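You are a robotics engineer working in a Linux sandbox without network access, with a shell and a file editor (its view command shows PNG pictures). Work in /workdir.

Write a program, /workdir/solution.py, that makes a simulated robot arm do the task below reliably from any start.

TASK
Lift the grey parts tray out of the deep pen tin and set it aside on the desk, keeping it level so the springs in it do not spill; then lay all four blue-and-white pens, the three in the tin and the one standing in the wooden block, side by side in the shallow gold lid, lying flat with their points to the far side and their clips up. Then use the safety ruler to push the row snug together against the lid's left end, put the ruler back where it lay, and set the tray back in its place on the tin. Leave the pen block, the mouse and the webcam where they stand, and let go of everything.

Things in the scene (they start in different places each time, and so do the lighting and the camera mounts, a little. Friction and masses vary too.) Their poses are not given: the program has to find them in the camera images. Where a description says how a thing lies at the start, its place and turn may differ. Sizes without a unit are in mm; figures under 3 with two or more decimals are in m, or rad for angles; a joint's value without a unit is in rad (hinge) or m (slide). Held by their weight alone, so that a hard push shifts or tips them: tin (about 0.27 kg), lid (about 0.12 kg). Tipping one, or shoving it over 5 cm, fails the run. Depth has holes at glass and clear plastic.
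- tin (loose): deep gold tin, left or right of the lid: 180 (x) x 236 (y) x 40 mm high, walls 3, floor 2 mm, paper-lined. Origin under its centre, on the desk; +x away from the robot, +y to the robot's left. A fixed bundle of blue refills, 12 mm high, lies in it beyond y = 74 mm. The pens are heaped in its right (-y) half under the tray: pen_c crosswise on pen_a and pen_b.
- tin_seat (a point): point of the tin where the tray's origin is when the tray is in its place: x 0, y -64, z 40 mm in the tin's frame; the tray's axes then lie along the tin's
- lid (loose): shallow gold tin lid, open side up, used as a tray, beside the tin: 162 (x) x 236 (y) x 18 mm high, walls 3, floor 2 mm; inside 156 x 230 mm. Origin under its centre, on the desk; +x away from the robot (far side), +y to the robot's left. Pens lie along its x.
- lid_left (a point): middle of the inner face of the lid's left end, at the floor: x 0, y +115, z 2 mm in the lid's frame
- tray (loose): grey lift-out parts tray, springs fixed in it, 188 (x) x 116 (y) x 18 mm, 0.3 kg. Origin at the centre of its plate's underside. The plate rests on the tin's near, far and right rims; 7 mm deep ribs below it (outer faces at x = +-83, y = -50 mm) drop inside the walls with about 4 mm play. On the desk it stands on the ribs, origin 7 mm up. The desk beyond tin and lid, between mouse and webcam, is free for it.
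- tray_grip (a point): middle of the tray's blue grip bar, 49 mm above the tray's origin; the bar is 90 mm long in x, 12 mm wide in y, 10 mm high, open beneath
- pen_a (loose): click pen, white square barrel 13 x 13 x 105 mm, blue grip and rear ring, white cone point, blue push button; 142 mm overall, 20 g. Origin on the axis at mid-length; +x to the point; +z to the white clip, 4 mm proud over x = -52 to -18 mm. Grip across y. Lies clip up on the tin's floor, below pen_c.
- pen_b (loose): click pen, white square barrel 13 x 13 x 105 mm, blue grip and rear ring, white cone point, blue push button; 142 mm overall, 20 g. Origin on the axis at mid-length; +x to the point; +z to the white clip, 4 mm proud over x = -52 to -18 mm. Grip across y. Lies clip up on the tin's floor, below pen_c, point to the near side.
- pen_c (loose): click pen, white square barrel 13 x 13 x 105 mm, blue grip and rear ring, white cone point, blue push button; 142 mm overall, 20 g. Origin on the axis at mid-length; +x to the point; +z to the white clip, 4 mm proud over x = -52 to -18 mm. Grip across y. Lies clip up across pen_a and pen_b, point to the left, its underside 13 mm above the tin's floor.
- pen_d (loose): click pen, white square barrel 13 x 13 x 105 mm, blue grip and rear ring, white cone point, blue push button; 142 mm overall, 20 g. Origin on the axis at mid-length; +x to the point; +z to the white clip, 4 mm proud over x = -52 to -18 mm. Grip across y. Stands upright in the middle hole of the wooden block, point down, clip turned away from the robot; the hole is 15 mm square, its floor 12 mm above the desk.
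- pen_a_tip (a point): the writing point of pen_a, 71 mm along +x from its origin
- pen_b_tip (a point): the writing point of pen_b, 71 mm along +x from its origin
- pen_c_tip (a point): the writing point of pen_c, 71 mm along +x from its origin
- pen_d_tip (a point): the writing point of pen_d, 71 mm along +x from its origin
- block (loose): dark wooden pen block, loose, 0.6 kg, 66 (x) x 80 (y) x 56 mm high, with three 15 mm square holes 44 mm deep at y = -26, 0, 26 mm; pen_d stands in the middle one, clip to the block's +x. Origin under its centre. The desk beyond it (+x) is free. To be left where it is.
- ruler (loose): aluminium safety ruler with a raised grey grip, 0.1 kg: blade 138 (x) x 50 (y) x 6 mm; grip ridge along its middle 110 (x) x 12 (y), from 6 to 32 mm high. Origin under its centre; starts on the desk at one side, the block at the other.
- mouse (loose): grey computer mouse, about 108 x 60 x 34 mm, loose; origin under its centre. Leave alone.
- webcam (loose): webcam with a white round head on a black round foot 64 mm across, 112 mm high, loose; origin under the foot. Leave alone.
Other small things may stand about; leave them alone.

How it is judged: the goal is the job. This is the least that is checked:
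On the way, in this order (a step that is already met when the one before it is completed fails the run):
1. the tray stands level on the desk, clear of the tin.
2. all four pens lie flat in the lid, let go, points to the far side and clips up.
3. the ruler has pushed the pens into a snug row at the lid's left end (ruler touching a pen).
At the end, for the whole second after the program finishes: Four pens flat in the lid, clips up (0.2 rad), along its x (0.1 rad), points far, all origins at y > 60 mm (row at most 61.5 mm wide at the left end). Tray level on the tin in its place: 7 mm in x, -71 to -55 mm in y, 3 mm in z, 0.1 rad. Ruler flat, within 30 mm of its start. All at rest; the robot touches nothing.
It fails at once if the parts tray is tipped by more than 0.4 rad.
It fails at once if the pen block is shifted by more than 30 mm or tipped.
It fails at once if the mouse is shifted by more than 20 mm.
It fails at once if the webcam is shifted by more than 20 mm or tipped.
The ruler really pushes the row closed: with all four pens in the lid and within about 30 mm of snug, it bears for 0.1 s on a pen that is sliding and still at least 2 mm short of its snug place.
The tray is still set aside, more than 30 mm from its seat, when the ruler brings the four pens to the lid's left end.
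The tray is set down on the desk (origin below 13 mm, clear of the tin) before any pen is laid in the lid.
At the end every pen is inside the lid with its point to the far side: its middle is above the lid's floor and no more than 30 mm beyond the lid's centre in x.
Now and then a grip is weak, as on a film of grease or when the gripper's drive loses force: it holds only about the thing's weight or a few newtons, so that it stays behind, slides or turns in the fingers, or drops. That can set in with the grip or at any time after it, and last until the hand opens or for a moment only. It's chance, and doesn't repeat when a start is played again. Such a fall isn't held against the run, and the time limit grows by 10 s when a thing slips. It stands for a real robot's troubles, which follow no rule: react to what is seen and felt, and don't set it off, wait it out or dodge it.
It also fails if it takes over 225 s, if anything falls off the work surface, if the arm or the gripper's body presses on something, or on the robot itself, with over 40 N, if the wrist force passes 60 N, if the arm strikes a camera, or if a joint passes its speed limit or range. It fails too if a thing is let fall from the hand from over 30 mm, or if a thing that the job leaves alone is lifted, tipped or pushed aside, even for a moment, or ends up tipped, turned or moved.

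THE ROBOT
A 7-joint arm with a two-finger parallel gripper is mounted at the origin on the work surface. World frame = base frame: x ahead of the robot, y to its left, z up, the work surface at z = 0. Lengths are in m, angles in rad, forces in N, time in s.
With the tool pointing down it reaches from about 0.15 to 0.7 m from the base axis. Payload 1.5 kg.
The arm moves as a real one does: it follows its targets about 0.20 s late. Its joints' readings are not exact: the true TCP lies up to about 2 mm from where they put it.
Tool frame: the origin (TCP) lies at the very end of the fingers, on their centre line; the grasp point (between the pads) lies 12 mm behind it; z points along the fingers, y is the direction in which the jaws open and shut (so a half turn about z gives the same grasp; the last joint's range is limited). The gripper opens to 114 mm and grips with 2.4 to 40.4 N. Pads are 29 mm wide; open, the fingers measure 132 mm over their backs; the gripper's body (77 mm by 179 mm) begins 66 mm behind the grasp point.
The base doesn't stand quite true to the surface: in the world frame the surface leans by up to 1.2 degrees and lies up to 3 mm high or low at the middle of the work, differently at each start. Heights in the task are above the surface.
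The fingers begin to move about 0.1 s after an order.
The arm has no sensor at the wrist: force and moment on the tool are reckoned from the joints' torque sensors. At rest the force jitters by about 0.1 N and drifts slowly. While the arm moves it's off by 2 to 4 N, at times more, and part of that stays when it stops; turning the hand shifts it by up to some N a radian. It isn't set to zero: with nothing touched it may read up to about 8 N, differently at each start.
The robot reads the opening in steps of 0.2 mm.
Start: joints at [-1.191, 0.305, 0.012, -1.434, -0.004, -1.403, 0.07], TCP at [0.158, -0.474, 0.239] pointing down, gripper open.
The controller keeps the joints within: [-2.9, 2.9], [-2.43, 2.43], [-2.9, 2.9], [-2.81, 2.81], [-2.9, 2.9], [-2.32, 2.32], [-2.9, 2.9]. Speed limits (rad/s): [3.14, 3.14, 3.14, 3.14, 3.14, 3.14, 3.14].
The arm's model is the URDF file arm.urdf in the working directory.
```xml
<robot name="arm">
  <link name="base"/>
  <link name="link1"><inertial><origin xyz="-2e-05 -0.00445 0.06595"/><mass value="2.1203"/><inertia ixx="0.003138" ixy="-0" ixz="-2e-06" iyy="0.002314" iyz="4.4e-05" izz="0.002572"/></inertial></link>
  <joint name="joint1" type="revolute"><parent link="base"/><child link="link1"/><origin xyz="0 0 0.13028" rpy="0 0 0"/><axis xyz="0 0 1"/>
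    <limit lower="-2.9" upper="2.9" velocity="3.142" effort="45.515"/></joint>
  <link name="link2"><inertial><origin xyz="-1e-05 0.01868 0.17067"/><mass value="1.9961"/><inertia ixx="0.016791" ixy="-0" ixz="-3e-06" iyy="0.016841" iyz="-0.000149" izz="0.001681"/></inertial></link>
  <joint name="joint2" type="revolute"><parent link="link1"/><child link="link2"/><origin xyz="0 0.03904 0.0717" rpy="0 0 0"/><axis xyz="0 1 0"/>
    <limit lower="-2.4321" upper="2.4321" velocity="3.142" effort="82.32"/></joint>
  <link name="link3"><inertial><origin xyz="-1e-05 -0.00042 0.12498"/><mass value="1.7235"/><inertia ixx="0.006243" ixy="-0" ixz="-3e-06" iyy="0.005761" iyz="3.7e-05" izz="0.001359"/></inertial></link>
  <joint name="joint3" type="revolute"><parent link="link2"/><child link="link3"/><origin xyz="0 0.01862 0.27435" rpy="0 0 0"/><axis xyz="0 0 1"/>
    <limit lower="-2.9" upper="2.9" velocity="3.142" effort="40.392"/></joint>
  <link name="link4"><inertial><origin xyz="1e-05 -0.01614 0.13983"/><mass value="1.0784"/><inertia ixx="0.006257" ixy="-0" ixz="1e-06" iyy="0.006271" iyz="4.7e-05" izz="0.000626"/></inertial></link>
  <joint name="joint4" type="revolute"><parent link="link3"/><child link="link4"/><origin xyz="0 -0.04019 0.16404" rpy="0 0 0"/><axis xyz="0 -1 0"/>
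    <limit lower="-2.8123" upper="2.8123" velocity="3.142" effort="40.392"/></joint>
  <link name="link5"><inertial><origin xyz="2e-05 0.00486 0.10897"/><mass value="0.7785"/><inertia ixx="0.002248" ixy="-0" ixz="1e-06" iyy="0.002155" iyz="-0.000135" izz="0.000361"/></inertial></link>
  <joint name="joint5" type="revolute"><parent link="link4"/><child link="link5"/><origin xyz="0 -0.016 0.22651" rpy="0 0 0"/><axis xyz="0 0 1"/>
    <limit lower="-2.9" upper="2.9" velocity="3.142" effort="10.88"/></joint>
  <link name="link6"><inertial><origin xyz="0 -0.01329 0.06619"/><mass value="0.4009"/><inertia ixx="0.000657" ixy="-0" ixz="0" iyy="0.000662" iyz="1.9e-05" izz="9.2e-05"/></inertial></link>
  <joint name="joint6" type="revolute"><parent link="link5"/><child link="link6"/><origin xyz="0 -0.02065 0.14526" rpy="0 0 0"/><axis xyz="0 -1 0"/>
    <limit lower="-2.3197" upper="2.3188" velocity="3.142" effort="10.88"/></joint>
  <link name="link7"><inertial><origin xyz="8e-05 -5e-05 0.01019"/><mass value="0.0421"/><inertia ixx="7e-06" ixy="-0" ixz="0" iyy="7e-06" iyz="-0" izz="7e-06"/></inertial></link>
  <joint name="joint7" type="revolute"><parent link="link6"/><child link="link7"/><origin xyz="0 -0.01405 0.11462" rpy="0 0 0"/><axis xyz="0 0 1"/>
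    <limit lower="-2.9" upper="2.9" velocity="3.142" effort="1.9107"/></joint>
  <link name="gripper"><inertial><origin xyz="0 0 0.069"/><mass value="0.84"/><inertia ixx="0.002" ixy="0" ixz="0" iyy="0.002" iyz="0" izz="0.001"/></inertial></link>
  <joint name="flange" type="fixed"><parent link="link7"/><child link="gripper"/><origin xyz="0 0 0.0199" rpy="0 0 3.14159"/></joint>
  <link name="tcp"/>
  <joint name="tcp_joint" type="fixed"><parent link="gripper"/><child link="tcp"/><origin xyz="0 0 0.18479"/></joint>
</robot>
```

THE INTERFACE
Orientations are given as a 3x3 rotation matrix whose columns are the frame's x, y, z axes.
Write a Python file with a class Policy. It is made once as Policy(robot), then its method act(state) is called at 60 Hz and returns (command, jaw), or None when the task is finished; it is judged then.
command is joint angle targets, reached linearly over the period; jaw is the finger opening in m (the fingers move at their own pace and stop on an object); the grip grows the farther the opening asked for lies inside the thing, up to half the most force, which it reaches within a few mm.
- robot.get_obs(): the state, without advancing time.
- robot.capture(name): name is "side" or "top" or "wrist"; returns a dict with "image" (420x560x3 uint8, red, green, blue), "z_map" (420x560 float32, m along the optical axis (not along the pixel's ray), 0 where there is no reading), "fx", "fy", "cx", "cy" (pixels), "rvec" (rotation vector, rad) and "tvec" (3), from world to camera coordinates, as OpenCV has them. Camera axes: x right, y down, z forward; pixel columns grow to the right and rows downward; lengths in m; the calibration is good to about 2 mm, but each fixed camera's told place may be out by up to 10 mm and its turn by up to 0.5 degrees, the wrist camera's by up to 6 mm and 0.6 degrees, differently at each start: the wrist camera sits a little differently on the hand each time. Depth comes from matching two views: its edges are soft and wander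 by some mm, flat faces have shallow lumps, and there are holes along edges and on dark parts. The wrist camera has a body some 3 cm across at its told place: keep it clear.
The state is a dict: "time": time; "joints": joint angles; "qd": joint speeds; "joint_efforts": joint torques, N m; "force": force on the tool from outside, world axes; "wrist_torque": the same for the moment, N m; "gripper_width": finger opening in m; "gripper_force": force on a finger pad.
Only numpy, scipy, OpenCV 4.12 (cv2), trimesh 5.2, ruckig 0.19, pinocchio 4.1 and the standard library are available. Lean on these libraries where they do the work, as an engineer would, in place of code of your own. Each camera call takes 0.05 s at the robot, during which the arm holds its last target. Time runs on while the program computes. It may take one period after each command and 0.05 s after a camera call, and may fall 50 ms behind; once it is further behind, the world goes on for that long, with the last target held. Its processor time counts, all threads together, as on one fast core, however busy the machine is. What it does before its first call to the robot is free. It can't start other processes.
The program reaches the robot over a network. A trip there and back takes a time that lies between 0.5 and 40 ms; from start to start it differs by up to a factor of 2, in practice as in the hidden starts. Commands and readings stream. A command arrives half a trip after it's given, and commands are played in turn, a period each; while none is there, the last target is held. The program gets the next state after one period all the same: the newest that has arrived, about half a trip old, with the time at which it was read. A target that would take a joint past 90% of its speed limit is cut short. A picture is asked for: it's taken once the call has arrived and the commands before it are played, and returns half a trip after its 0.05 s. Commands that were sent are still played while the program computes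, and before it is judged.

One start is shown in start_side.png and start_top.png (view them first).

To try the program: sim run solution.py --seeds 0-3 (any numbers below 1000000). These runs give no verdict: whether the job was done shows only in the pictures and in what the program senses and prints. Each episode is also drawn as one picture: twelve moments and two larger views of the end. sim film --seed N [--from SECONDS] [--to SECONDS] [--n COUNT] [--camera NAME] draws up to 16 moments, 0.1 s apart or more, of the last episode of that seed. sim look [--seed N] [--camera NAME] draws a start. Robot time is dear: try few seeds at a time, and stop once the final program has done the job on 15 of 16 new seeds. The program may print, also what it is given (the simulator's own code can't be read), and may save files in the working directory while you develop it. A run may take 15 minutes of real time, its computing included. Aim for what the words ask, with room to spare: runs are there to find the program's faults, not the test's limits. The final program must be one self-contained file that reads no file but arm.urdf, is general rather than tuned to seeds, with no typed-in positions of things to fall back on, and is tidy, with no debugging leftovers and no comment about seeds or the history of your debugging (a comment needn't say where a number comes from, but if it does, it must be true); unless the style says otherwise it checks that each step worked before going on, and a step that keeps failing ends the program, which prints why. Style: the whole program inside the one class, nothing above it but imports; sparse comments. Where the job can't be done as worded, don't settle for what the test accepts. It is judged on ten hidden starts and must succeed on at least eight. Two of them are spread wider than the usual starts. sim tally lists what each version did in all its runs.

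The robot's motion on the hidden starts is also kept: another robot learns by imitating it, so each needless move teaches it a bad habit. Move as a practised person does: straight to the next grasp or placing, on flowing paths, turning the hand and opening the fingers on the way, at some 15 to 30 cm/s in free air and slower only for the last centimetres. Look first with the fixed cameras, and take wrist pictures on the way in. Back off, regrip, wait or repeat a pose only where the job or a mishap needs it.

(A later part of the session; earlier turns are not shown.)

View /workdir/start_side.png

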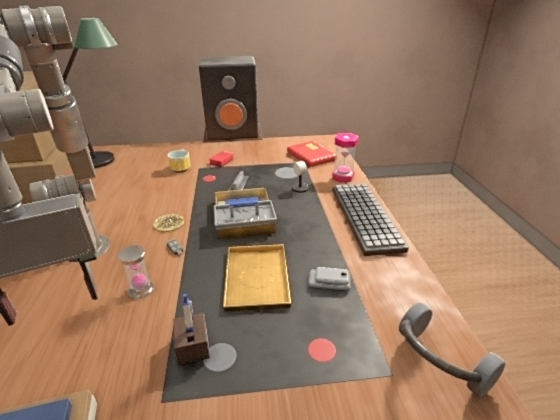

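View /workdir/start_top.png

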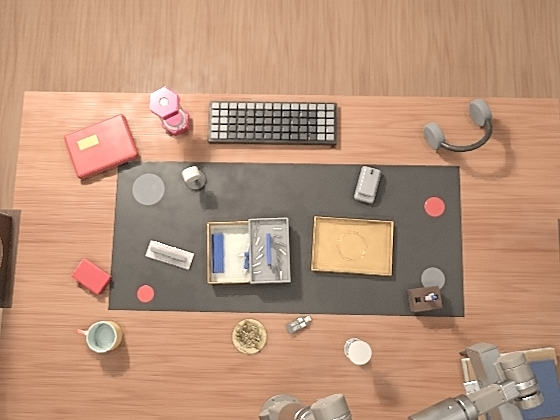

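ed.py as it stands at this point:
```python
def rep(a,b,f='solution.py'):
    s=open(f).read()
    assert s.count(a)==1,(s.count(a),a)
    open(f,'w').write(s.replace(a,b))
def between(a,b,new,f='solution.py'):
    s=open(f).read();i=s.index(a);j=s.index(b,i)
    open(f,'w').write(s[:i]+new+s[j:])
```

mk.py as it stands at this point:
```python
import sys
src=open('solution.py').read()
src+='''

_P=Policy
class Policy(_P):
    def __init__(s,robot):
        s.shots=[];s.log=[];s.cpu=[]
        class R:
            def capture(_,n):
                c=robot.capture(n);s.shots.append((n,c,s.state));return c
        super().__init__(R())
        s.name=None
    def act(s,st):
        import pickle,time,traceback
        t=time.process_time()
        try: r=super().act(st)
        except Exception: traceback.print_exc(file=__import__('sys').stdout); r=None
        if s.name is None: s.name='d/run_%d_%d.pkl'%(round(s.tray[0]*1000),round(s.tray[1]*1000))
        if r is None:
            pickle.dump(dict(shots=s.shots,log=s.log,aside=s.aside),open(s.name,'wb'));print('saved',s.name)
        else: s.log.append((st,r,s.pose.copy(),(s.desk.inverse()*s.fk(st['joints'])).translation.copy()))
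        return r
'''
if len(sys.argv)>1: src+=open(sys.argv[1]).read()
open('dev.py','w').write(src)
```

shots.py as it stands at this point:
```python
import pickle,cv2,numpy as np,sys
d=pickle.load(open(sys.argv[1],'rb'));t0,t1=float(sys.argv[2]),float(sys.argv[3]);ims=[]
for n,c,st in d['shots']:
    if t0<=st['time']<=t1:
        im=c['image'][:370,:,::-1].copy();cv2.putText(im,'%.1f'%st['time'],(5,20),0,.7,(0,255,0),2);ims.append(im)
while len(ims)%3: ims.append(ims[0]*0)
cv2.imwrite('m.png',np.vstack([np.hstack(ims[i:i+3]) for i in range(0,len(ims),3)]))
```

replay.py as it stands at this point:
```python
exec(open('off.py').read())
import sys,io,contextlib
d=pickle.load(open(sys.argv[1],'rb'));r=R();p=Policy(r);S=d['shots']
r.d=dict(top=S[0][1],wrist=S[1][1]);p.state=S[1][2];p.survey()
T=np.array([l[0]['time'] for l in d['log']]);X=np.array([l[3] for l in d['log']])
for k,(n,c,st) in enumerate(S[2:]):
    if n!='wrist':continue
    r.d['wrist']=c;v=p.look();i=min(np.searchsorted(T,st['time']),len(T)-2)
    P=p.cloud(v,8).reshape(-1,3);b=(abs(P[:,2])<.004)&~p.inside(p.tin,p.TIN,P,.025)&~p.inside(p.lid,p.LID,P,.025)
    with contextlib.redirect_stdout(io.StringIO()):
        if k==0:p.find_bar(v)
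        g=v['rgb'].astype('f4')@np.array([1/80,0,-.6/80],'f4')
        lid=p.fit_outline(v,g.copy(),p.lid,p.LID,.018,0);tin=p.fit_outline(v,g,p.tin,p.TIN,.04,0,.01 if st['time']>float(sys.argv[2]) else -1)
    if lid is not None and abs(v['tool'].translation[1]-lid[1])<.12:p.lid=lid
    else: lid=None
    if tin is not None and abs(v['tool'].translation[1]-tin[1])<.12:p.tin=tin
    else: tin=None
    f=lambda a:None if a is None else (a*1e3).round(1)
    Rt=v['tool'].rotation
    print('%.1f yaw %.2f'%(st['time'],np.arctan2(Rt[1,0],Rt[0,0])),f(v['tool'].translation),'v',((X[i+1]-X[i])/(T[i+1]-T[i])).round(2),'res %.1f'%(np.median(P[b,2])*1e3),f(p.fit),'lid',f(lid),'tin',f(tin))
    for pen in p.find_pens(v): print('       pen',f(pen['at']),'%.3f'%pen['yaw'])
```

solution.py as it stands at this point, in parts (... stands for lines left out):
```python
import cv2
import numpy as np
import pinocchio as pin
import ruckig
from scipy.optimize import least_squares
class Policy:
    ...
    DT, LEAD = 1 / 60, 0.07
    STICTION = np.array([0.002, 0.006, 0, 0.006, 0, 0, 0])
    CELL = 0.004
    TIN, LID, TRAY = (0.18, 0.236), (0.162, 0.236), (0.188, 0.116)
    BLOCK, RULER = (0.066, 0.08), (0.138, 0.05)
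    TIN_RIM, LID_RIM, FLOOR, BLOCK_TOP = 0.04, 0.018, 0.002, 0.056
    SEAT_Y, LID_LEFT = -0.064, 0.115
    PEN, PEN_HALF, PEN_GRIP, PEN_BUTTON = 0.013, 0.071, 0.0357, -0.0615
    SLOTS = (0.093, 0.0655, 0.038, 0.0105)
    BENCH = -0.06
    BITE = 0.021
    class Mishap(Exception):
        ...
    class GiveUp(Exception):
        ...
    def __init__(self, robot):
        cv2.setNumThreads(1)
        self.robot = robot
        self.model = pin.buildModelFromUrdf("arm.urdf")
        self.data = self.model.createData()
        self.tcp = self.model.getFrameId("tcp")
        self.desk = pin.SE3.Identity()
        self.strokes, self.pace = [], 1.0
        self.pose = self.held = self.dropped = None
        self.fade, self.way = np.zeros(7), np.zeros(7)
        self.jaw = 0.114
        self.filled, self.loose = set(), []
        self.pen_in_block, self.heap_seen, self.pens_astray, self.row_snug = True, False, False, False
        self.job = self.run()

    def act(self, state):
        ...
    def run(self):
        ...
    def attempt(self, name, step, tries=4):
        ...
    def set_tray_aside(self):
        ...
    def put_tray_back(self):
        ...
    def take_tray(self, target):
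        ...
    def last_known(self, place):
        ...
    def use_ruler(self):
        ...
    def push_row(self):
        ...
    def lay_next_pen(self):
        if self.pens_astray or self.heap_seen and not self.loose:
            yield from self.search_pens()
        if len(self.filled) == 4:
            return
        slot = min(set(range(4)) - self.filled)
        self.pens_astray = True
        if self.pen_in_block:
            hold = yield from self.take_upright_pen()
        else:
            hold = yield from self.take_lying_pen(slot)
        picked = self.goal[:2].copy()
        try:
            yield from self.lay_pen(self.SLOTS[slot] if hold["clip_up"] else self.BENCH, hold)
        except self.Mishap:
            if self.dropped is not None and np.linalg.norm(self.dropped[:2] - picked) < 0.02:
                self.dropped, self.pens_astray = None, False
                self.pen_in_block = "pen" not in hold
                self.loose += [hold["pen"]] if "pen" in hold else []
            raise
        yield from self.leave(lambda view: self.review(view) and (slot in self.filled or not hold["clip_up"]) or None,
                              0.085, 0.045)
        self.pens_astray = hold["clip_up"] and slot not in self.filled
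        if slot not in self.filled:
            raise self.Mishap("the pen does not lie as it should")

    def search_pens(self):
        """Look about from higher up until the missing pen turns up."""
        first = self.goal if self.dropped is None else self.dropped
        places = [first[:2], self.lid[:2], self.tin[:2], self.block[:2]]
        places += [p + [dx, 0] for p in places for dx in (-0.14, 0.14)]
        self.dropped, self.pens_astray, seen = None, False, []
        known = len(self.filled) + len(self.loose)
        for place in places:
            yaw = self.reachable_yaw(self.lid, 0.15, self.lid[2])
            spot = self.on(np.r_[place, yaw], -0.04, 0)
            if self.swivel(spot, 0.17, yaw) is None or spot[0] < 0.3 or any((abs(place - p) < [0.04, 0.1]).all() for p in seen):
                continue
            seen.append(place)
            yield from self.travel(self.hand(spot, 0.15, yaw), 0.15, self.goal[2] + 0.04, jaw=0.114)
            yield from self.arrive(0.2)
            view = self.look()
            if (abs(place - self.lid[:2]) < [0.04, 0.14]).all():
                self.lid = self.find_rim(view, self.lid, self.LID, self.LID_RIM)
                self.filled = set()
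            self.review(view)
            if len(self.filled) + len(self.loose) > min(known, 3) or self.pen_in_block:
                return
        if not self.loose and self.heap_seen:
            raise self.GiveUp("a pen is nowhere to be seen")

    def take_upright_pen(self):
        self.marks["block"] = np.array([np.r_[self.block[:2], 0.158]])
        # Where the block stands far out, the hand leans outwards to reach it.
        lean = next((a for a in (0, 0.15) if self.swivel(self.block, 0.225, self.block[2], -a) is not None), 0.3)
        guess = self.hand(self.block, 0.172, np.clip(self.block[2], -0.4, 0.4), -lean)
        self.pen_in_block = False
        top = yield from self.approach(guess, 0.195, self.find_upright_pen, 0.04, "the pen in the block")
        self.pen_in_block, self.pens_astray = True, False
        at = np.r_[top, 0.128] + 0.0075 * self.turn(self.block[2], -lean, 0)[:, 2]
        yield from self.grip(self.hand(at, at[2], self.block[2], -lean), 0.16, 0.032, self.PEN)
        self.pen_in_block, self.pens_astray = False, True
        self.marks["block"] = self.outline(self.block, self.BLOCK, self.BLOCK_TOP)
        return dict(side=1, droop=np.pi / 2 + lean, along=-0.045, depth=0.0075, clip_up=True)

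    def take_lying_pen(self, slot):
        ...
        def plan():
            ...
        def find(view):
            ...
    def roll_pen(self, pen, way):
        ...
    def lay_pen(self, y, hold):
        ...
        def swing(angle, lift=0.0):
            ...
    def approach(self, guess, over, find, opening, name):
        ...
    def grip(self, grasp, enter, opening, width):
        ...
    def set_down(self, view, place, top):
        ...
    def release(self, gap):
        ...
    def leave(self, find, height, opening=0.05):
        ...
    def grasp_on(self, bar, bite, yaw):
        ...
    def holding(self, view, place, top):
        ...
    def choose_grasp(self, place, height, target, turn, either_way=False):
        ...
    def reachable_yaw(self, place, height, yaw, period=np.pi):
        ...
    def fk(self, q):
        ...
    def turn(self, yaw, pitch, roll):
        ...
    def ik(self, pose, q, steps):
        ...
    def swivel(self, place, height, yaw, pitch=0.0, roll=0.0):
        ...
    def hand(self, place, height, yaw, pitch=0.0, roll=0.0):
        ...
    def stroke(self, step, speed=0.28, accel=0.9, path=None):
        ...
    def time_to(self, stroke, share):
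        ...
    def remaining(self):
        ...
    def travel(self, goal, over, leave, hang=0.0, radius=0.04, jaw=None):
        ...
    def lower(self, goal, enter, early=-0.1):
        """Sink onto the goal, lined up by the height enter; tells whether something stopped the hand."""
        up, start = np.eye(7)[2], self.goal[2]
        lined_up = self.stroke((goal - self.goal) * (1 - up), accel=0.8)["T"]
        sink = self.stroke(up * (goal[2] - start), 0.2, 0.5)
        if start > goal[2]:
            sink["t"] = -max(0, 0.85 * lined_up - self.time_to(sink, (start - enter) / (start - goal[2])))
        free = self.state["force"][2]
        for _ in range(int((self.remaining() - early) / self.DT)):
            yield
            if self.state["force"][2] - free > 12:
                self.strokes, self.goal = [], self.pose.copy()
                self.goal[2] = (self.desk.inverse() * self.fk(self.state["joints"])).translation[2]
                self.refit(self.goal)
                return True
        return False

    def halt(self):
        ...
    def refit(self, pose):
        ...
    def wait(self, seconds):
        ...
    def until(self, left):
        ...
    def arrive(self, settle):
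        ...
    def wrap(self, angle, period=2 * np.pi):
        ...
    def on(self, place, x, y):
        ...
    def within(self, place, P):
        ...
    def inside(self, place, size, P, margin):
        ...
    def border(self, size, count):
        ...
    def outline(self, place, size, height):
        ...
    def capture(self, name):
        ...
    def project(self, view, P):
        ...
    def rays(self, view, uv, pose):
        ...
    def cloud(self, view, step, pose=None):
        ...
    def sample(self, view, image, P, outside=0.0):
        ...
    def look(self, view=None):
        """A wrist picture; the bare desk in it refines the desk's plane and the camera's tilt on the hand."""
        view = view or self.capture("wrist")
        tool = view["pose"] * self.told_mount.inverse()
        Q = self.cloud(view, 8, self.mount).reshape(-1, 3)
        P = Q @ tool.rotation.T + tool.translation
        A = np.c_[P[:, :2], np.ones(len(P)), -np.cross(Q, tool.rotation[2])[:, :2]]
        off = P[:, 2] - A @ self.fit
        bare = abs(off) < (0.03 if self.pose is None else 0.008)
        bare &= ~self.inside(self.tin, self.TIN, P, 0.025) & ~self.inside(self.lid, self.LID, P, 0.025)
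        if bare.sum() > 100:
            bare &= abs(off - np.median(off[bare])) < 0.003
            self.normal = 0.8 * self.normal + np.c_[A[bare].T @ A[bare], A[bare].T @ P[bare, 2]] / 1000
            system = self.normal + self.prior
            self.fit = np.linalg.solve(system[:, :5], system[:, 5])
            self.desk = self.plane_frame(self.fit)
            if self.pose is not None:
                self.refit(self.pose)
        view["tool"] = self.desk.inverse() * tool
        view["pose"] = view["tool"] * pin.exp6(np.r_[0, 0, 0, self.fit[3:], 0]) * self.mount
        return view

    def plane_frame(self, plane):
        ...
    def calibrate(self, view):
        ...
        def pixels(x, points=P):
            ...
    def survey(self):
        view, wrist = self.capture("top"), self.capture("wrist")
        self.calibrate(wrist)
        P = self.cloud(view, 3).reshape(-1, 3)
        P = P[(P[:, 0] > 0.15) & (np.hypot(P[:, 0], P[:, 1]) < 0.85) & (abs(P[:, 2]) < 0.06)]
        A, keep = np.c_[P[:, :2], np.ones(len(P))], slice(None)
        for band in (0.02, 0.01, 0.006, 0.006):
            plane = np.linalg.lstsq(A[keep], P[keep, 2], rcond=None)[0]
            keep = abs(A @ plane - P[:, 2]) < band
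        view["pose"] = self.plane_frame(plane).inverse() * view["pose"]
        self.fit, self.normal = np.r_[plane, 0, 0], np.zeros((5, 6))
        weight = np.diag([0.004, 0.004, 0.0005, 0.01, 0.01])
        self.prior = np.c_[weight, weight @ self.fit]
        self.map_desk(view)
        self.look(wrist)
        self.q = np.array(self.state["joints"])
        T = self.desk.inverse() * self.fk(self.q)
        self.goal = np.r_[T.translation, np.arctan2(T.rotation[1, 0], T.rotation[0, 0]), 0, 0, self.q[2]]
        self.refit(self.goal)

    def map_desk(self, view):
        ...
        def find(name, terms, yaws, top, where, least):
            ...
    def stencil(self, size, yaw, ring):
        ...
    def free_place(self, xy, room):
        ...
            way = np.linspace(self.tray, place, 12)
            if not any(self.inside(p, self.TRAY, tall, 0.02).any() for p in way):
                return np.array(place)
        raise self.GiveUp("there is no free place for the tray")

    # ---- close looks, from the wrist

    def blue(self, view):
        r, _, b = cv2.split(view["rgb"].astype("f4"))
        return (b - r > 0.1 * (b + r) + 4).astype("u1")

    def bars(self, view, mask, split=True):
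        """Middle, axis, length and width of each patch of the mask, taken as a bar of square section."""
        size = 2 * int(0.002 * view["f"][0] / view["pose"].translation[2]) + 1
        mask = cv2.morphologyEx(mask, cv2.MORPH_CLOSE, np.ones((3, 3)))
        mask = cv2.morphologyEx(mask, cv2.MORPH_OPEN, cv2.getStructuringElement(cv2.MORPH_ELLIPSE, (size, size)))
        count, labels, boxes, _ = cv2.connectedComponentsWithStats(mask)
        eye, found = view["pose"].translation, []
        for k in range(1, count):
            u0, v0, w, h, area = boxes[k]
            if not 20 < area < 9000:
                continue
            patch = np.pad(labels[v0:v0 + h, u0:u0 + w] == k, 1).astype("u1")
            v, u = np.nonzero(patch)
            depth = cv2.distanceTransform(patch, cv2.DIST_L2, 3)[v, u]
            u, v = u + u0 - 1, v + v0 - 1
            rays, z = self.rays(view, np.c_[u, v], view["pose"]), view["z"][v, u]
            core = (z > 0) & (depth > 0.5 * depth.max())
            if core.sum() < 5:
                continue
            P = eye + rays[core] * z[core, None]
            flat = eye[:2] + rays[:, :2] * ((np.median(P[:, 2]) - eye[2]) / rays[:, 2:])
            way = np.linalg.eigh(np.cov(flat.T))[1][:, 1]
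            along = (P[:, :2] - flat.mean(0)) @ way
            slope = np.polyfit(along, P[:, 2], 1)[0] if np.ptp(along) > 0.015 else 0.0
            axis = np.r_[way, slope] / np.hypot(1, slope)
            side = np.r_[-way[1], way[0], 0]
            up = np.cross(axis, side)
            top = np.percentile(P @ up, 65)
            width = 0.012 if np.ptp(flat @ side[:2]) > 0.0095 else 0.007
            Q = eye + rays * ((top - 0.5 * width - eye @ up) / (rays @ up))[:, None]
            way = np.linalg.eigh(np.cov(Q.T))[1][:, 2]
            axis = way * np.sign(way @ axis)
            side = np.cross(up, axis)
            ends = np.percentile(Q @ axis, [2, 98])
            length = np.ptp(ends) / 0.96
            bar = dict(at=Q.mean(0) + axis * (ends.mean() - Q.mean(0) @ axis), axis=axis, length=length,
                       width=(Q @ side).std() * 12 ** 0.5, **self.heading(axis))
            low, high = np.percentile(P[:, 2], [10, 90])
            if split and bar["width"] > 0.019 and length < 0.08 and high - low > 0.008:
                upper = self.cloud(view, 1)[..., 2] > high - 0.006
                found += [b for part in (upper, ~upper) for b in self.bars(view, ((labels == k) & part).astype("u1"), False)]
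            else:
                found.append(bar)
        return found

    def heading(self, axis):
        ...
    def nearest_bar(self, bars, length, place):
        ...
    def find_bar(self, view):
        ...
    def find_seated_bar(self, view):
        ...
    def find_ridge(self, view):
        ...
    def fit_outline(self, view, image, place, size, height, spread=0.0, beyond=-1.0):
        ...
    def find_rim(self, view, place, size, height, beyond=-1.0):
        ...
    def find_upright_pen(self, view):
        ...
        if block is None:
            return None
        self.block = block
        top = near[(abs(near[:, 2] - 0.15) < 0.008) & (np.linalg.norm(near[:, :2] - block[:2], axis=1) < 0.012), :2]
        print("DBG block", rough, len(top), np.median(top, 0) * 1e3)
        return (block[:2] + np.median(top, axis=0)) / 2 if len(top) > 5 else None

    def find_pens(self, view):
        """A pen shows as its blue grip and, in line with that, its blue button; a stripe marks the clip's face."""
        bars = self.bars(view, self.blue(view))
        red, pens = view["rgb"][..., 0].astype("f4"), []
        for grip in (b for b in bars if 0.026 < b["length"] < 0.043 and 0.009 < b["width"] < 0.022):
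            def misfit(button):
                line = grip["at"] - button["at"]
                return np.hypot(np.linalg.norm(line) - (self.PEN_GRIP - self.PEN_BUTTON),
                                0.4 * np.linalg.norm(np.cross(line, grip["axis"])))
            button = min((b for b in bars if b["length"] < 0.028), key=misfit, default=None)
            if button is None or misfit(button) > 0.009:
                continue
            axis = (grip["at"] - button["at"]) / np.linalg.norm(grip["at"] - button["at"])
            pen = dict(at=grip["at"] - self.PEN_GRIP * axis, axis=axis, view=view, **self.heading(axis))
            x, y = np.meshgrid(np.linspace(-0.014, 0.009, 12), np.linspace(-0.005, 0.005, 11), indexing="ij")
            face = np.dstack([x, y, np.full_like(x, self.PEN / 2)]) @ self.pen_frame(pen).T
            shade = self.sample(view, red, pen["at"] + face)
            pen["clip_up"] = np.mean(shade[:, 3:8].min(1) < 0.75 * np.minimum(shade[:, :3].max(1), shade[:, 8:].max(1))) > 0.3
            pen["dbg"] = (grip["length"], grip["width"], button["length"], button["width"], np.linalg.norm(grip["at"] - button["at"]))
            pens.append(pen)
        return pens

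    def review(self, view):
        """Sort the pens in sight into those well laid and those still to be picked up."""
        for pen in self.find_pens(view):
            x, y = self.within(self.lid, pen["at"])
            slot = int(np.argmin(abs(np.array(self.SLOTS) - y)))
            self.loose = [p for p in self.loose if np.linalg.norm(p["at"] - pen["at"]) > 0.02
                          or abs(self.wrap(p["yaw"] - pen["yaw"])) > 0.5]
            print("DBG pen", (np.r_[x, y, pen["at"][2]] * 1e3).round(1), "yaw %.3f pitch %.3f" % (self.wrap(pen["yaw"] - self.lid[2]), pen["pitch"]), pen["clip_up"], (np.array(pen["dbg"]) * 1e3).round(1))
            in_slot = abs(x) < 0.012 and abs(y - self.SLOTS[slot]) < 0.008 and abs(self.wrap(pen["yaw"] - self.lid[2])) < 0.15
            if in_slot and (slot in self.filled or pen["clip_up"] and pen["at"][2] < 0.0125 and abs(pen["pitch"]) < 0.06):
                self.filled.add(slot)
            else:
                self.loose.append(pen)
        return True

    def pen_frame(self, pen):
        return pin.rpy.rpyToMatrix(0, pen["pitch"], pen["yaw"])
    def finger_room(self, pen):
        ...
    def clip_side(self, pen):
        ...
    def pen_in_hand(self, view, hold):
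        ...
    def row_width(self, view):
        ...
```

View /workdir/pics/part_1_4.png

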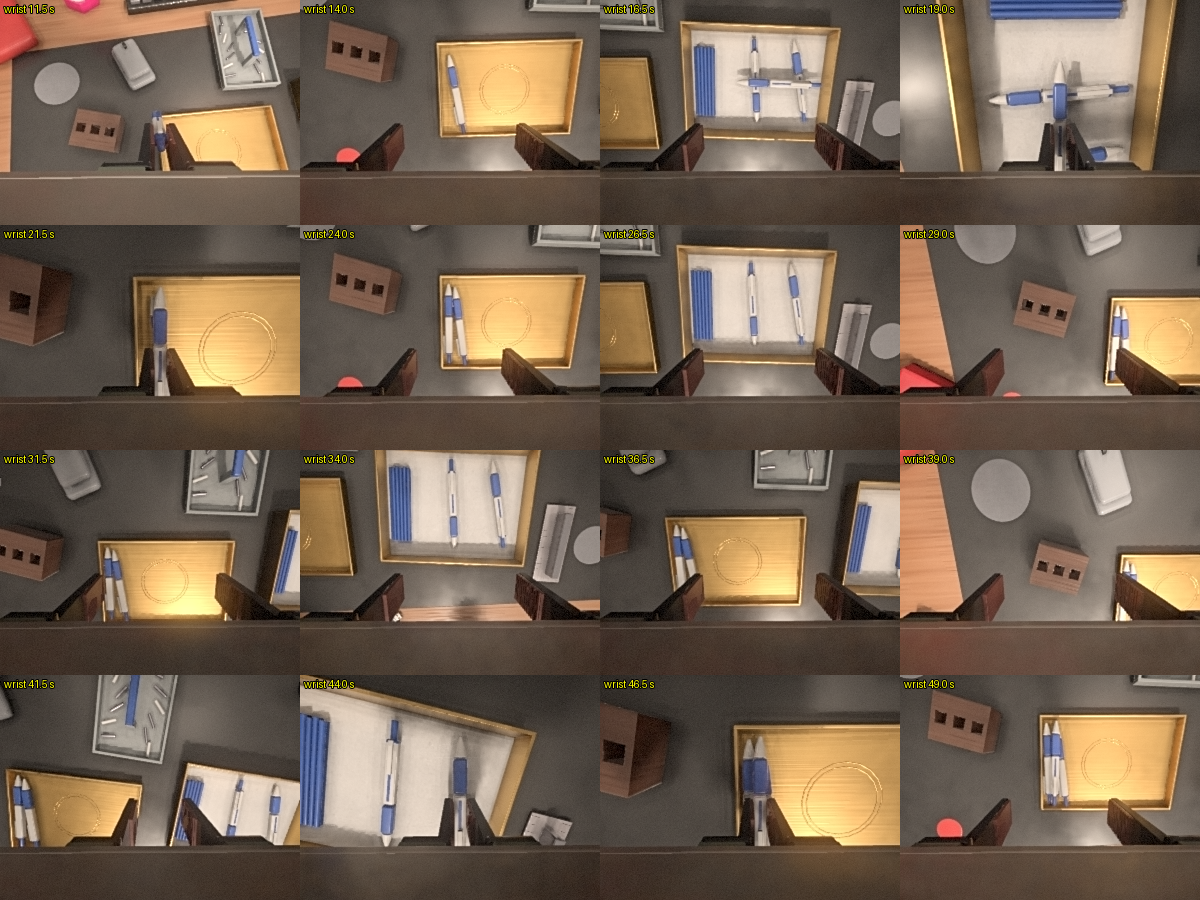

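```bash
cd /workdir; python3 - <<'E'
from ed import *
between('    def find_pens(','    def review(','''    def find_pens(self, view):
        """A pen shows as a blue grip with a pale barrel in line; a stripe marks the face that bears the clip."""
        grips = [b for b in self.bars(view, self.blue(view)) if 0.027 < b["length"] < 0.042 and 0.009 < b["width"] < 0.021]
        rgb, pens = view["rgb"].astype("f4"), []
        pale = self.cloud(view, 2)[abs(self.blueness(view)[::2, ::2] + 0.08) < 0.3]
        for grip in grips:
            near = pale[np.linalg.norm(pale - grip["at"], axis=1) < 0.09] - grip["at"]
            cover, axis = max((self.barrel(near, way * grip["axis"]) for way in (1, -1)), key=lambda fit: fit[0])
            if cover < 0.55:
                continue
            pen = dict(at=grip["at"] - self.PEN_GRIP * axis, axis=axis, view=view, **self.heading(axis))
            x, y = np.meshgrid(np.linspace(-0.012, 0.009, 12), np.linspace(-0.006, 0.006, 13), indexing="ij")
            face = np.dstack([x, y, np.full_like(x, self.PEN / 2)]) @ self.pen_frame(pen).T
            shade = self.sample(view, rgb, pen["at"] + face)[..., 0]
            flanks = np.minimum(np.maximum.accumulate(shade, 1), np.maximum.accumulate(shade[:, ::-1], 1)[:, ::-1])
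            pen["clip_up"] = np.mean((shade < 0.75 * flanks)[:, 3:10].any(1)) > 0.3
            pen["dbg"] = (grip["length"], grip["width"], cover / 1e3, np.median((shade / flanks)[:, 3:10].min(1)) / 10)
            pens.append(pen)
        return pens

    def barrel(self, P, axis):
        """Follow a pen's barrel back from its grip: the share of its length that is there, and the pen's axis."""
        angles = self.heading(axis)
        for side, high in ((0.012, 0.008), (0.008, 0.005), (0.007, 0.004)):
            x, y, z = (P @ self.pen_frame(angles)).T
            top = (x < -0.02) & (x > -0.086) & (abs(y) < side) & (abs(z - 0.0065) < high)
            if top.sum() < 10:
                return 0.0, axis
            x, y, z = x[top], y[top], z[top]
            angles["yaw"] += x @ y / (x @ x)
            angles["pitch"] -= np.percentile((z - 0.0065) / x, 50)
        return len(set((x[abs(y) < 0.003] + 0.02) // 0.006)) / 11, self.pen_frame(angles)[:, 0]

''')
between('    def blue(self','    def bars(','''    def blueness(self, view):
        r, _, b = cv2.split(view["rgb"].astype("f4") + 10)
        return np.log(b / r) + self.warmth

    def blue(self, view):
        return (self.blueness(view) > 0.27).astype("u1")

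''')
rep('''            self.normal = 0.8''','''            r, _, b = view["rgb"][::8, ::8].reshape(-1, 3)[bare].T + 10.0
            self.warmth += 0.5 * (np.clip(np.percentile(np.log(r / b), 15), 0, 0.25) - self.warmth)
            self.normal = 0.8''')
rep('''        self.jaw = 0.114
        self.filled''','''        self.jaw, self.warmth = 0.114, 0.1
        self.filled''')
between('            if split and bar["width"]','            else:\n                found.append','''            if split and bar["width"] > 0.02 and length < 0.08:
                # Pens that touch are told apart by height or by the dark crease between them.
                if high - low > 0.009:
                    parts = [self.cloud(view, 1)[..., 2] > high - 0.006]
                    parts.append(~parts[0])
                else:
                    shade = view["rgb"][..., 2]
                    parts = [cv2.morphologyEx(shade, cv2.MORPH_BLACKHAT, np.ones((5, 5))) < 0.15 * shade]
                found += [b for part in parts for b in self.bars(view, ((labels == k) & part).astype("u1"), False)]
''')
rep('''        mask = cv2.morphologyEx(mask, cv2.MORPH_CLOSE, np.ones((3, 3)))
''','''        if split:
            mask = cv2.morphologyEx(mask, cv2.MORPH_CLOSE, np.ones((3, 3)))
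''')
rep('''            if self.state["force"][2] - free > 12:''','''            if self.state["force"][2] - free > 9:''')
rep('''                self.refit(self.goal)
                return True''','''                self.q = self.ik(self.goal, self.q, 5)[0]
                return True''')
between('        self.dropped, self.pens_astray, seen = None','    def take_upright_pen','''        self.dropped, self.pens_astray, seen = None, False, []
        for place in places:
            yaw = self.reachable_yaw(self.lid, 0.13, self.lid[2])
            spot = self.on(np.r_[place, yaw], -0.035, 0)
            if self.swivel(spot, 0.17, yaw) is None or spot[0] < 0.3 or any((abs(place - p) < [0.04, 0.1]).all() for p in seen):
                continue
            seen.append(place)
            yield from self.travel(self.hand(spot, 0.13, yaw), 0.13, self.goal[2] + 0.04, jaw=0.114)
            yield from self.arrive(0.2)
            view = self.look()
            if (abs(place - self.lid[:2]) < [0.04, 0.12]).all():
                self.lid = self.find_rim(view, self.lid, self.LID, self.LID_RIM)
                self.filled = set()
                self.loose = [p for p in self.loose if not self.inside(self.lid, self.LID, p["at"], 0)]
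            self.review(view)
            stray = any(not self.inside(self.tin, self.TIN, p["at"], 0) for p in self.loose)
            count = len(self.filled) + (len(self.loose) if self.heap_seen else 3)
            if stray or count >= 4 or self.loose and len(seen) >= 4:
                return
        if not self.loose:
            raise self.GiveUp("a pen is nowhere to be seen")

''')
rep('''        if self.pens_astray or self.heap_seen and not self.loose:''','''        if not self.pen_in_block and (self.pens_astray or self.heap_seen and not self.loose):''')
rep('''        self.pen_in_block, self.pens_astray = True, False
        at''','''        self.pen_in_block = True
        at''')
rep('''        self.pen_in_block, self.pens_astray = False, True
''','''        self.pen_in_block = False
''')
s=open('mk.py').read()
s=s.replace("pickle.dump(dict(shots=s.shots,log=s.log,aside=s.aside),open(s.name,'wb'))","[pickle.dump(s.shots[i:i+30],open(s.name+'.%d'%(i//30),'wb')) for i in range(0,len(s.shots),30)];pickle.dump(dict(n=len(s.shots),log=s.log),open(s.name,'wb'))")
open('mk.py','w').write(s)
open('ld.py','w').write('''import pickle
def load(f):
    d=pickle.load(open(f,'rb'))
    if 'shots' not in d: d['shots']=sum((pickle.load(open(f+'.%d'%(i//30),'rb')) for i in range(0,d['n'],30)),[])
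    return d
''')
for f in ('shots.py','replay.py'):
    s=open(f).read().replace("pickle.load(open(sys.argv[1],'rb'))","__import__('ld').load(sys.argv[1])");open(f,'w').write(s)
rep("'%.3f'%pen['yaw'])","'%.3f %.3f'%(pen['yaw'],pen['pitch']),pen['clip_up'],f(np.array(pen['dbg'])))",'replay.py')
rep("'res %.1f'%(np.median(P[b,2])*1e3),f(p.fit),","'warm %.2f'%p.warmth,",'replay.py')
E
python3 replay.py d/run_494_3.pkl 57 | cut -c1-130 | head -90
```

```text
2.8 yaw -0.05 [478.9 -12.3 214.3] v [ 0.11  0.14 -0.17] warm 0.14 lid None tin [490.8  79.1  16.5]
5.5 yaw -1.42 [675.2  11.4  98.3] v [ 0.12 -0.   -0.06] warm 0.15 lid None tin [491.4  78.1  12.3]
       pen [487.7  78.1   8.6] -0.040 -0.018 True [34.3 15.1  0.7 90.7]
       pen [498.2  37.8  21.5] 1.798 -0.012 True [31.5 19.8  1.  43.2]
7.3 yaw -1.57 [693.9  10.4  90.8] v [-0.   -0.    0.09] warm 0.15 lid None tin [491.4  77.5  20.7]
       pen [558.1  72.4   2.1] 3.014 -0.191 False [34.7 16.   0.7 98.5]
9.5 yaw 0.03 [ 559.6 -425.2  200.2] v [-0.07 -0.18 -0.04] warm 0.15 lid None tin None
12.8 yaw -0.05 [ 508.5 -169.4  175.2] v [-0.03  0.17 -0.1 ] warm 0.15 lid [ 492.8 -234.2  -61.4] tin None
       pen [561.5  71.8   0.7] 2.986 -0.182 False [33.2 18.4  0.7 98. ]
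       pen [495.6  42.3  20. ] 1.725 -0.027 True [34.8 13.5  1.  55.3]
15.4 yaw -0.07 [ 460.9 -140.3   33.5] v [ 0.01  0.   -0.02] warm 0.15 lid [ 491.5 -233.8  -65.6] tin None
       pen [ 504.1 -143.4   28.3] -0.067 0.337 True [35.5 12.4  1.  42. ]
       pen [492.8   5.9   8.9] 2.901 -0.018 True [35.7 18.6  0.8 63.6]
17.4 yaw -0.07 [ 453.6 -138.8   71.9] v [-0.    0.    0.09] warm 0.15 lid [ 491.1 -235.9  -54.6] tin None
       pen [ 497.8 -142.6    8.7] -0.055 -0.029 True [34.2 12.7  1.  45.8]
       pen [493.1   6.7   9.1] 2.919 -0.005 True [35.3 17.5  0.8 63.6]
18.6 yaw -0.17 [488.1 -14.7 104.2] v [ 0.03  0.16 -0.08] warm 0.15 lid None tin [491.1  77.9  12.3]
       pen [ 497.6 -141.8    8. ] -0.099 -0.029 True [33.7 15.8  1.  40.3]
       pen [560.5  73.1   1.6] 3.051 -0.201 False [33.7 15.1  0.9 95.4]
       pen [496.1  40.4  21.4] 1.764 -0.023 True [34.9 14.6  1.  49.3]
       pen [493.7   6.9   9.2] 2.951 -0.002 True [34.7 13.   0.9 96.1]
23.6 yaw -0.06 [456.8  32.9 151.6] v [-0.01  0.   -0.01] warm 0.15 lid None tin [491.1  77.9  15.7]
       pen [ 498.3 -141.7    7.3] -0.116 -0.032 True [33.5 16.8  1.  43.6]
       pen [490.7  78.8   8.6] -0.073 -0.008 True [33.  13.   0.8 79.1]
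       pen [492.2  38.9  20.8] 1.752 -0.027 True [33.8 14.   1.  51.8]
       pen [494.5   6.9   8.7] 2.969 -0.005 True [34.1 13.6  0.8 95.8]
25.1 yaw 1.59 [489.4  38.9 132.9] v [ 0.04  0.01 -0.14] warm 0.15 lid None tin [491.5  75.2  14.8]
       pen [493.2  36.1  21.3] 1.733 -0.023 True [33.4 13.8  1.  41.7]
       pen [492.6  77.2   8.6] -0.099 -0.008 True [34.3 13.2  0.9 79.6]
       pen [496.8   5.9   8.4] 2.971 -0.018 True [34.1 14.   0.6 88.9]
27.9 yaw 0.09 [ 498.5 -149.6   69.2] v [-0.01 -0.15 -0.05] warm 0.15 lid [ 490.7 -236.3  -58.8] tin None
       pen [ 498.3 -149.9   73.9] 0.131 -0.023 True [34.4 14.9  0.8 16.8]
       pen [491.9   5.8   8.6] 2.900 -0.022 True [35.  16.8  1.  41.2]
29.7 yaw -0.06 [ 495.5 -171.5   72.7] v [-0.    0.    0.09] warm 0.15 lid [ 490.7 -236.2  -56.3] tin None
       pen [ 496.3 -144.8    7.9] 0.017 -0.043 True [33.7 13.4  1.  54.4]
       pen [ 494.9 -170.     8.6] -0.067 -0.028 True [34.3 12.4  1.  49.8]
       pen [491.9   6.    8.3] 2.896 -0.023 True [35.9 18.2  1.  42.9]
31.2 yaw -0.09 [496.   56.3 105.6] v [-0.01  0.17 -0.09] warm 0.15 lid None tin [491.1  77.1  18.2]
       pen [ 497.2 -141.5    7.3] -0.083 0.034 True [33.9 11.5  1.  59.9]
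       pen [490.1  78.5   8.2] -0.089 -0.024 True [33.2 13.5  1.  48.7]
34.1 yaw -0.06 [ 483.  -174.8   68.4] v [-0.02 -0.19 -0.05] warm 0.15 lid [ 490.7 -235.8  -61.4] tin None
       pen [ 496.5 -142.8    8.5] -0.038 -0.023 True [33.6 13.3  1.  54.5]
       pen [ 493.8 -175.    73.2] -0.017 -0.014 True [35.5 16.7  1.  42.1]
       pen [491.9   6.4   8.4] 2.899 -0.017 True [36.7 18.5  1.  44.3]
35.9 yaw -0.06 [ 483.  -197.6   72.7] v [-0.    0.    0.09] warm 0.15 lid [ 490.7 -235.8  -57.1] tin None
       pen [ 494.6 -171.7    7.9] -0.008 -0.042 True [33.6 12.9  1.  62.1]
       pen [ 496.3 -142.6    8.3] -0.029 -0.029 True [33.6 13.5  0.9 58.4]
       pen [ 492.3 -197.1    8.6] -0.055 -0.024 True [33.6 12.3  1.  55.6]
       pen [491.    3.8   4.9] 2.893 -0.064 False [34.9 11.5  1.   nan]
37.3 yaw -0.17 [493.5 -16.3 105.8] v [ 0.01  0.17 -0.08] warm 0.15 lid None tin [490.8  77.6  13.1]
       pen [ 493.1 -195.9    7.7] -0.129 -0.025 True [33.9 17.9  1.  37.5]
       pen [ 495.6 -169.2    7.9] -0.125 -0.025 True [33.7 17.5  1.  36.7]
       pen [ 497.2 -141.7    7.9] -0.112 -0.022 True [33.9 16.4  1.  39.3]
       pen [493.2   6.9   8.2] 2.952 -0.026 True [33.7 13.6  1.  48. ]
41.0 yaw -3.04 [ 484.  -209.1   68.2] v [-0.02 -0.09 -0.05] warm 0.15 lid [ 492.5 -236.6  -57.1] tin None
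       pen [ 497.1 -143.1    8.7] -0.016 -0.019 True [27.3 11.5  1.  67.1]
42.8 yaw 3.08 [ 483.  -226.    72.8] v [-0.   0.   0.1] warm 0.15 lid [ 492.1 -237.   -58. ] tin None
       pen [ 492.7 -226.     8.4] -0.050 -0.027 True [34.5 11.7  1.  47.4]
       pen [ 497.6 -197.6    8.5] -0.040 -0.020 True [35.  11.5  1.  51.7]
45.7 yaw 0.37 [506.6 400.5 107.6] v [-0.02  0.19 -0.09] warm 0.15 lid None tin None
50.0 yaw -0.04 [ 493.  -246.2   67.6] v [-0.01 -0.18 -0.04] warm 0.15 lid [ 490.4 -236.1  -58. ] tin None
       pen [ 495.8 -143.3    8.1] 0.004 -0.027 True [33.6 14.7  1.  50.4]
       pen [ 493.9 -170.7    8.2] -0.018 -0.025 True [33.6 13.7  1.  53.4]
       pen [ 491.7 -197.1    8.1] -0.035 -0.025 True [33.2 12.9  1.  56.1]
52.1 yaw -0.06 [ 492.6 -197.6   14.8] v [-0.  0. -0.] warm 0.15 lid [ 490.5 -235.1  -61.4] tin None
       pen [ 496.8 -127.6    8.3] 0.024 -0.029 True [32.4 11.3  0.9 47.8]
       pen [ 566.6 -141.5    2.1] 3.100 -0.205 False [32.6 11.5  0.9 97.3]
       pen [ 565.  -153.     2.1] -3.130 -0.202 True [33.  11.7  0.9 88.6]
       pen [ 562.7 -169.6    1.9] 3.069 -0.211 False [32.6 12.3  0.9 99.8]
55.1 yaw 0.49 [505.2 401.8  65.3] v [-0.02  0.18 -0.04] warm 0.15 lid None tin None
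56.9 yaw 0.51 [506.7 423.2  77.8] v [-0.  -0.   0.1] warm 0.15 lid None tin None
59.0 yaw 1.52 [681.8  33.  129.6] v [ 0.07 -0.16 -0.08] warm 0.15 lid None tin None
61.9 yaw 2.98 [512.1   8.  103.1] v [-0.13  0.01 -0.01] warm 0.15 lid None tin None
       pen [ 497.7 -167.5    8.5] -0.174 -0.016 True [30.2 10.4  1.  47.3]
       pen [ 499.8 -156.8    8.2] -0.092 -0.021 True [31.1  9.9  1.  48.3]
       pen [ 501.1 -142.8    8.2] -0.118 -0.017 True [30.2  9.6  1.  51.2]
63.6 yaw -3.13 [492.4  16.3 129.8] v [-0.    0.    0.09] warm 0.15 lid None tin [492.6  77.3  17.4]
       pen [ 498.1 -166.7    7.9] -0.160 -0.022 True [30.2 11.6  1.  48.8]
       pen [ 500.2 -156.3    8. ] -0.064 -0.022 True [29.8 11.1  1.  50.4]
       pen [ 502.  -141.7    7.9] -0.109 -0.013 True [29.9 10.8  1.  50.6]
66.3 yaw 0.15 [495.   17.8 161.2] v [ 0.03  0.   -0.08] warm 0.15 lid None tin [490.8  77.9  17.4]
       pen [ 567.1 -147.9    0.9] 3.089 -0.209 False [29.6 10.4  1.  94.6]
       pen [ 495.1 -157.1    7.5] -0.053 -0.029 True [30.3 10.9  1.  45.9]
       pen [ 493.1 -167.     7.6] -0.154 -0.027 True [29.9 10.9  1.  45. ]
68.0 yaw 0.02 [487.8  15.6  87. ] v [0.02 0.   0.09] warm 0.15 lid None tin [490.5  78.   11.4]
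       pen [ 496.7 -145.3    8.2] -0.031 -0.024 True [31.2 11.5  1.  48.7]
       pen [ 493.5 -163.6    7.8] 0.019 -0.032 True [34.5 18.6  1.  55.5]
69.2 yaw 0.01 [488.1  14.1 109.6] v [ 0.   -0.01  0.04] warm 0.15 lid None tin [490.6  78.4  12.3]
       pen [ 496.6 -144.5    8. ] -0.042 -0.020 True [30.8 11.3  1.  38.4]
       pen [ 495.4 -156.9    8.1] -0.068 -0.017 True [31.2 11.6  1.  40.7]
<string>:933: RuntimeWarning: invalid value encountered in divide
```

```bash
cd /workdir; python3 - <<'E'
from ed import *
between('    def find_pens(','    def review(','''    def find_pens(self, view):
        """A pen shows as its blue grip and, in line with that, its blue button; a stripe marks the clip's face."""
        bars = self.bars(view, self.blue(view))
        red, pens = view["rgb"][..., 0].astype("f4") + 1, []
        for grip in (b for b in bars if 0.026 < b["length"] < 0.043 and 0.009 < b["width"] < 0.022):
            def misfit(button):
                line = grip["at"] - button["at"]
                return np.hypot(np.linalg.norm(line) - (self.PEN_GRIP - self.PEN_BUTTON),
                                0.4 * np.linalg.norm(np.cross(line, grip["axis"])))

            button = min((b for b in bars if b["length"] < 0.028), key=misfit, default=None)
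            if button is None or misfit(button) > 0.009:
                continue
            axis = (grip["at"] - button["at"]) / np.linalg.norm(grip["at"] - button["at"])
            pen = dict(at=grip["at"] - self.PEN_GRIP * axis, axis=axis, view=view, **self.heading(axis))
            x, y = np.meshgrid(np.linspace(-0.012, 0.009, 12), np.linspace(-0.006, 0.006, 13), indexing="ij")
            face = np.dstack([x, y, np.full_like(x, self.PEN / 2)]) @ self.pen_frame(pen).T
            shade = self.sample(view, red, pen["at"] + face)
            flanks = np.minimum(np.maximum.accumulate(shade, 1), np.maximum.accumulate(shade[:, ::-1], 1)[:, ::-1])
            pen["clip_up"] = np.mean((shade < 0.75 * flanks)[:, 3:10].any(1)) > 0.3
            pen["dbg"] = (grip["length"], grip["width"], button["length"], button["width"], np.median((shade / (flanks+.1))[:, 3:10].min(1)) / 10)
            pens.append(pen)
        return pens

''')
between('    def blueness(self','    def bars(','''    def blue(self, view):
        r, _, b = cv2.split(view["rgb"].astype("f4") + 10)
        tint, wide = np.log(b / r) + self.warmth, np.ones((15, 15))
        # Colour bleeds, so thin blue parts on gold only show as darker and bluer than their surroundings.
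        thin = (cv2.morphologyEx(tint, cv2.MORPH_TOPHAT, wide) > 0.4) & (r < 0.6 * cv2.morphologyEx(r, cv2.MORPH_CLOSE, wide))
        return ((tint > 0.3) | thin & (tint > -0.05)).astype("u1")

''')
E
python3 replay.py d/run_494_3.pkl 57 | cut -c1-130 | grep -A4 -E "^(18.6|23.6|29.7|35.9|42.8|50.0|52.1|63.6)" | grep -v "^--"| cut -c1-100;  sed 's/__PLAN__/{2:1.5}/' inj.py > inj_.py; python3 mk.py inj_.py; sim run dev.py --seeds 4 | cut -c1-200 | grep -v "DBG rim"
```

```text
18.6 yaw -0.17 [488.1 -14.7 104.2] v [ 0.03  0.16 -0.08] warm 0.15 lid None tin [490.9  77.7  13.5]
       pen [ 497.4 -143.5    8.6] -0.050 -0.015 True [33.5 15.7 17.6  6.7 38.7]
       pen [490.   79.5   8.3] -0.089 -0.013 True [33.5 14.7 14.5  6.5 84.8]
       pen [495.5  40.3  21.8] 1.748 -0.013 True [35.  14.  18.7  6.2 47.2]
       pen [493.4   7.2   8.8] 2.960 -0.012 True [33.9 12.9 17.9  6.5 96.2]
23.6 yaw -0.06 [456.8  32.9 151.6] v [-0.01  0.   -0.01] warm 0.15 lid None tin [490.9  77.7  16.9]
       pen [ 498. -144.    8.] -0.048 -0.014 True [33.5 16.5 17.1  6.7 41.7]
       pen [490.7  79.3   8.3] -0.088 -0.016 True [32.9 12.8 13.8  6.3 81.9]
       pen [492.   38.9  21.4] 1.744 -0.012 True [33.7 13.6 15.8  6.  50.5]
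       pen [494.4   6.7   8.4] 2.963 -0.014 True [33.8 13.3 16.2  6.6 94.9]
29.7 yaw -0.06 [ 495.5 -171.5   72.7] v [-0.    0.    0.09] warm 0.15 lid [ 490.7 -235.8  -57.1] tin
       pen [ 494.6 -170.1    9.2] -0.063 -0.011 True [33.7 12.3 12.9  5.6 49.7]
       pen [492.4   8.2   8.9] 2.958 -0.006 True [35.6 18.  21.3  7.8 42.8]
31.2 yaw -0.09 [496.   56.3 105.6] v [-0.01  0.17 -0.09] warm 0.15 lid None tin [491.   77.3  16. ]
       pen [ 497.  -143.6    6.6] -0.026 0.013 True [33.6 11.4 20.1  7.4 45.5]
35.9 yaw -0.06 [ 483.  -197.6   72.7] v [-0.    0.    0.09] warm 0.15 lid [ 490.7 -235.8  -57.1] tin
       pen [ 492.3 -197.     8.9] -0.059 -0.013 True [33.6 12.3 13.5  5.4 55.6]
37.3 yaw -0.17 [493.5 -16.3 105.8] v [ 0.01  0.17 -0.08] warm 0.15 lid None tin [490.7  77.3  11. ]
       pen [ 492.9 -198.6    8.1] -0.054 -0.013 True [33.7 17.8 18.7  7.3 36.7]
       pen [ 495.3 -171.7    8.2] -0.057 -0.016 True [33.4 17.2 18.4  7.  37.5]
42.8 yaw 3.08 [ 483.  -226.    72.8] v [-0.   0.   0.1] warm 0.15 lid [ 492.1 -237.   -58. ] tin Non
       pen [ 492.7 -225.6    8.9] -0.058 -0.013 True [34.5 10.8 17.7  5.5 47.8]
       pen [ 497.7 -197.     8.7] -0.059 -0.014 True [35.  11.  19.9  6.  51.2]
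45.7 yaw 0.37 [506.6 400.5 107.6] v [-0.02  0.19 -0.09] warm 0.15 lid None tin None
50.0 yaw -0.04 [ 493.  -246.2   67.6] v [-0.01 -0.18 -0.04] warm 0.15 lid [ 490.4 -236.1  -58. ] tin
       pen [ 495.8 -141.4    8.6] -0.049 -0.012 True [33.6 14.4 17.   6.  50.9]
52.1 yaw -0.06 [ 492.6 -197.6   14.8] v [-0.  0. -0.] warm 0.15 lid [ 490.5 -235.1  -61.4] tin None
55.1 yaw 0.49 [505.2 401.8  65.3] v [-0.02  0.18 -0.04] warm 0.15 lid None tin None
56.9 yaw 0.51 [506.7 423.2  77.8] v [-0.  -0.   0.1] warm 0.15 lid None tin None
59.0 yaw 1.52 [681.8  33.  129.6] v [ 0.07 -0.16 -0.08] warm 0.15 lid None tin None
61.9 yaw 2.98 [512.1   8.  103.1] v [-0.13  0.01 -0.01] warm 0.15 lid None tin None
63.6 yaw -3.13 [492.4  16.3 129.8] v [-0.    0.    0.09] warm 0.15 lid None tin [492.5  77.4  15.2]
       pen [ 497.8 -169.3    8.2] -0.085 -0.014 True [30.2 11.5 20.1  7.2 49.7]
       pen [ 500.2 -156.     8.2] -0.074 -0.018 True [29.8 11.1 20.2  8.4 49.7]
       pen [ 501.9 -143.     8. ] -0.074 -0.009 True [29.9 10.8 20.3  8.3 49.9]
66.3 yaw 0.15 [495.   17.8 161.2] v [ 0.03  0.   -0.08] warm 0.15 lid None tin [490.7  77.9  18.6]
seed 4: ran (70.34 s, 0.45 s of it while the program computed)
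  peaks (forces smoothed over 0.04 s; joint_speed as a share of its limit): {'wrist_N': 8.29, 'joint_speed': 0.53}
  printed:
    DBG holding slope 0.000 z -20.7 n 166
      6.9 s  setting the tray aside: ok
    DBG block [ 0.54051983  0.33921802 -0.31615024] 26 [544.19650292 337.34060426]
     12.1 s  laying a pen: it slipped out of the fingers
    DBG pen [-5.4 62.8  8.2] yaw 0.336 pitch -0.014 False [32.1 10.7 16.5  5.5 99.7]
    DBG pen [-5.9 62.5  8.2] yaw 0.337 pitch -0.018 False [30.9 10.6 10.7  5.  99.7]
    DBG inhand 0 -> 0.1 droop -0.003 y -0.3 len 31.3
    DBG pen [ -0.8 -59.6   8.3] yaw 0.003 pitch -0.013 False [31.7 11.   6.1  4.3 99.8]
     19.2 s  laying a pen: the pen does not lie as it should
    DBG pen [ -1.  -59.5   8.4] yaw -0.000 pitch -0.015 False [32.1 11.  10.8  4.7 99.7]
    DBG clip 0.0034444444444444436 -0.0005555555555555556
     20.0 s  rolling a pen over
    DBG pen [ -0.8 -50.5   8.4] yaw -0.001 pitch -0.009 True [31.4 10.1 10.9  4.3 63. ]
    DBG inhand 0.01 -> 9.4 droop -0.015 y -0.3 len 31.6
    DBG pen [-1.3 93.5  8.3] yaw 0.000 pitch -0.014 True [33.2 11.2 10.   5.7 55.4]
     26.9 s  laying a pen: ok
    DBG pen [  40.2 -338.7   21.5] yaw 1.547 pitch -0.009 True [33.2 12.9 12.7  6.  49.3]
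    DBG pen [  40.9 -298.     8.4] yaw -3.079 pitch -0.016 True [32.9 12.4 15.2  5.1 89.9]
    DBG inhand 0 -> -1.2 droop -0.007 y -0.3 len 31.8
    DBG pen [-1.6 93.   8.7] yaw 0.008 pitch -0.006 True [32.5 12.  11.4  4.8 49.9]
    DBG pen [-1.  66.1  8.4] yaw 0.007 pitch -0.012 True [32.4 11.6 10.8  5.3 51.3]
     34.1 s  laying a pen: ok
    DBG pen [  41.  -374.2    8.4] yaw 0.213 pitch -0.013 True [32.6 13.5 15.1  6.7 53.2]
    DBG pen [  43.1 -297.1    8.5] yaw -3.073 pitch -0.016 True [30.6 12.3 14.9  5.6 56.8]
    DBG inhand 0 -> -1.5 droop -0.010 y -0.3 len 20.7
    DBG pen [-2.1 38.   8.4] yaw 0.002 pitch -0.010 True [34.  11.8 17.2  5.4 49.5]
    DBG pen [ 0.4 65.9  8.7] yaw 0.007 pitch -0.013 True [34.  11.1 18.6  5.4 48.5]
     41.5 s  laying a pen: ok
    DBG pen [  38.9 -373.8    8.5] yaw 0.217 pitch -0.014 True [32.9 12.5 13.9  6.3 54. ]
    DBG inhand 0 -> -1.0 droop -0.007 y -0.5 len 31.3
    DBG pen [-1.  10.9  8.5] yaw -0.000 pitch -0.013 True [32.4 11.7  6.4  5.  57.8]
    DBG pen [-3.3 38.   8.9] yaw -0.001 pitch -0.003 True [33.3 12.2  9.8  4.8 52.3]
     48.9 s  laying a pen: ok
    DBG holding slope 0.000 z -21.2 n 167
    DBG row ...........................#######################################################################################################
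    row 51.5 mm wide, lid moved 1.1 mm
    DBG holding slope 0.000 z -21.1 n 165
     61.4 s  closing the row with the ruler: ok
    DBG holding slope 0.000 z -21.4 n 168
    tray on the tin: x -0.1, y -61.9, -0.5 mm high, turned 0.001
     68.5 s  putting the tray back: ok
    Done.
    saved d/run_474_-255.pkl
seed 4 drawn, picture: /workdir/pics/film_17_4.png
1 run
```

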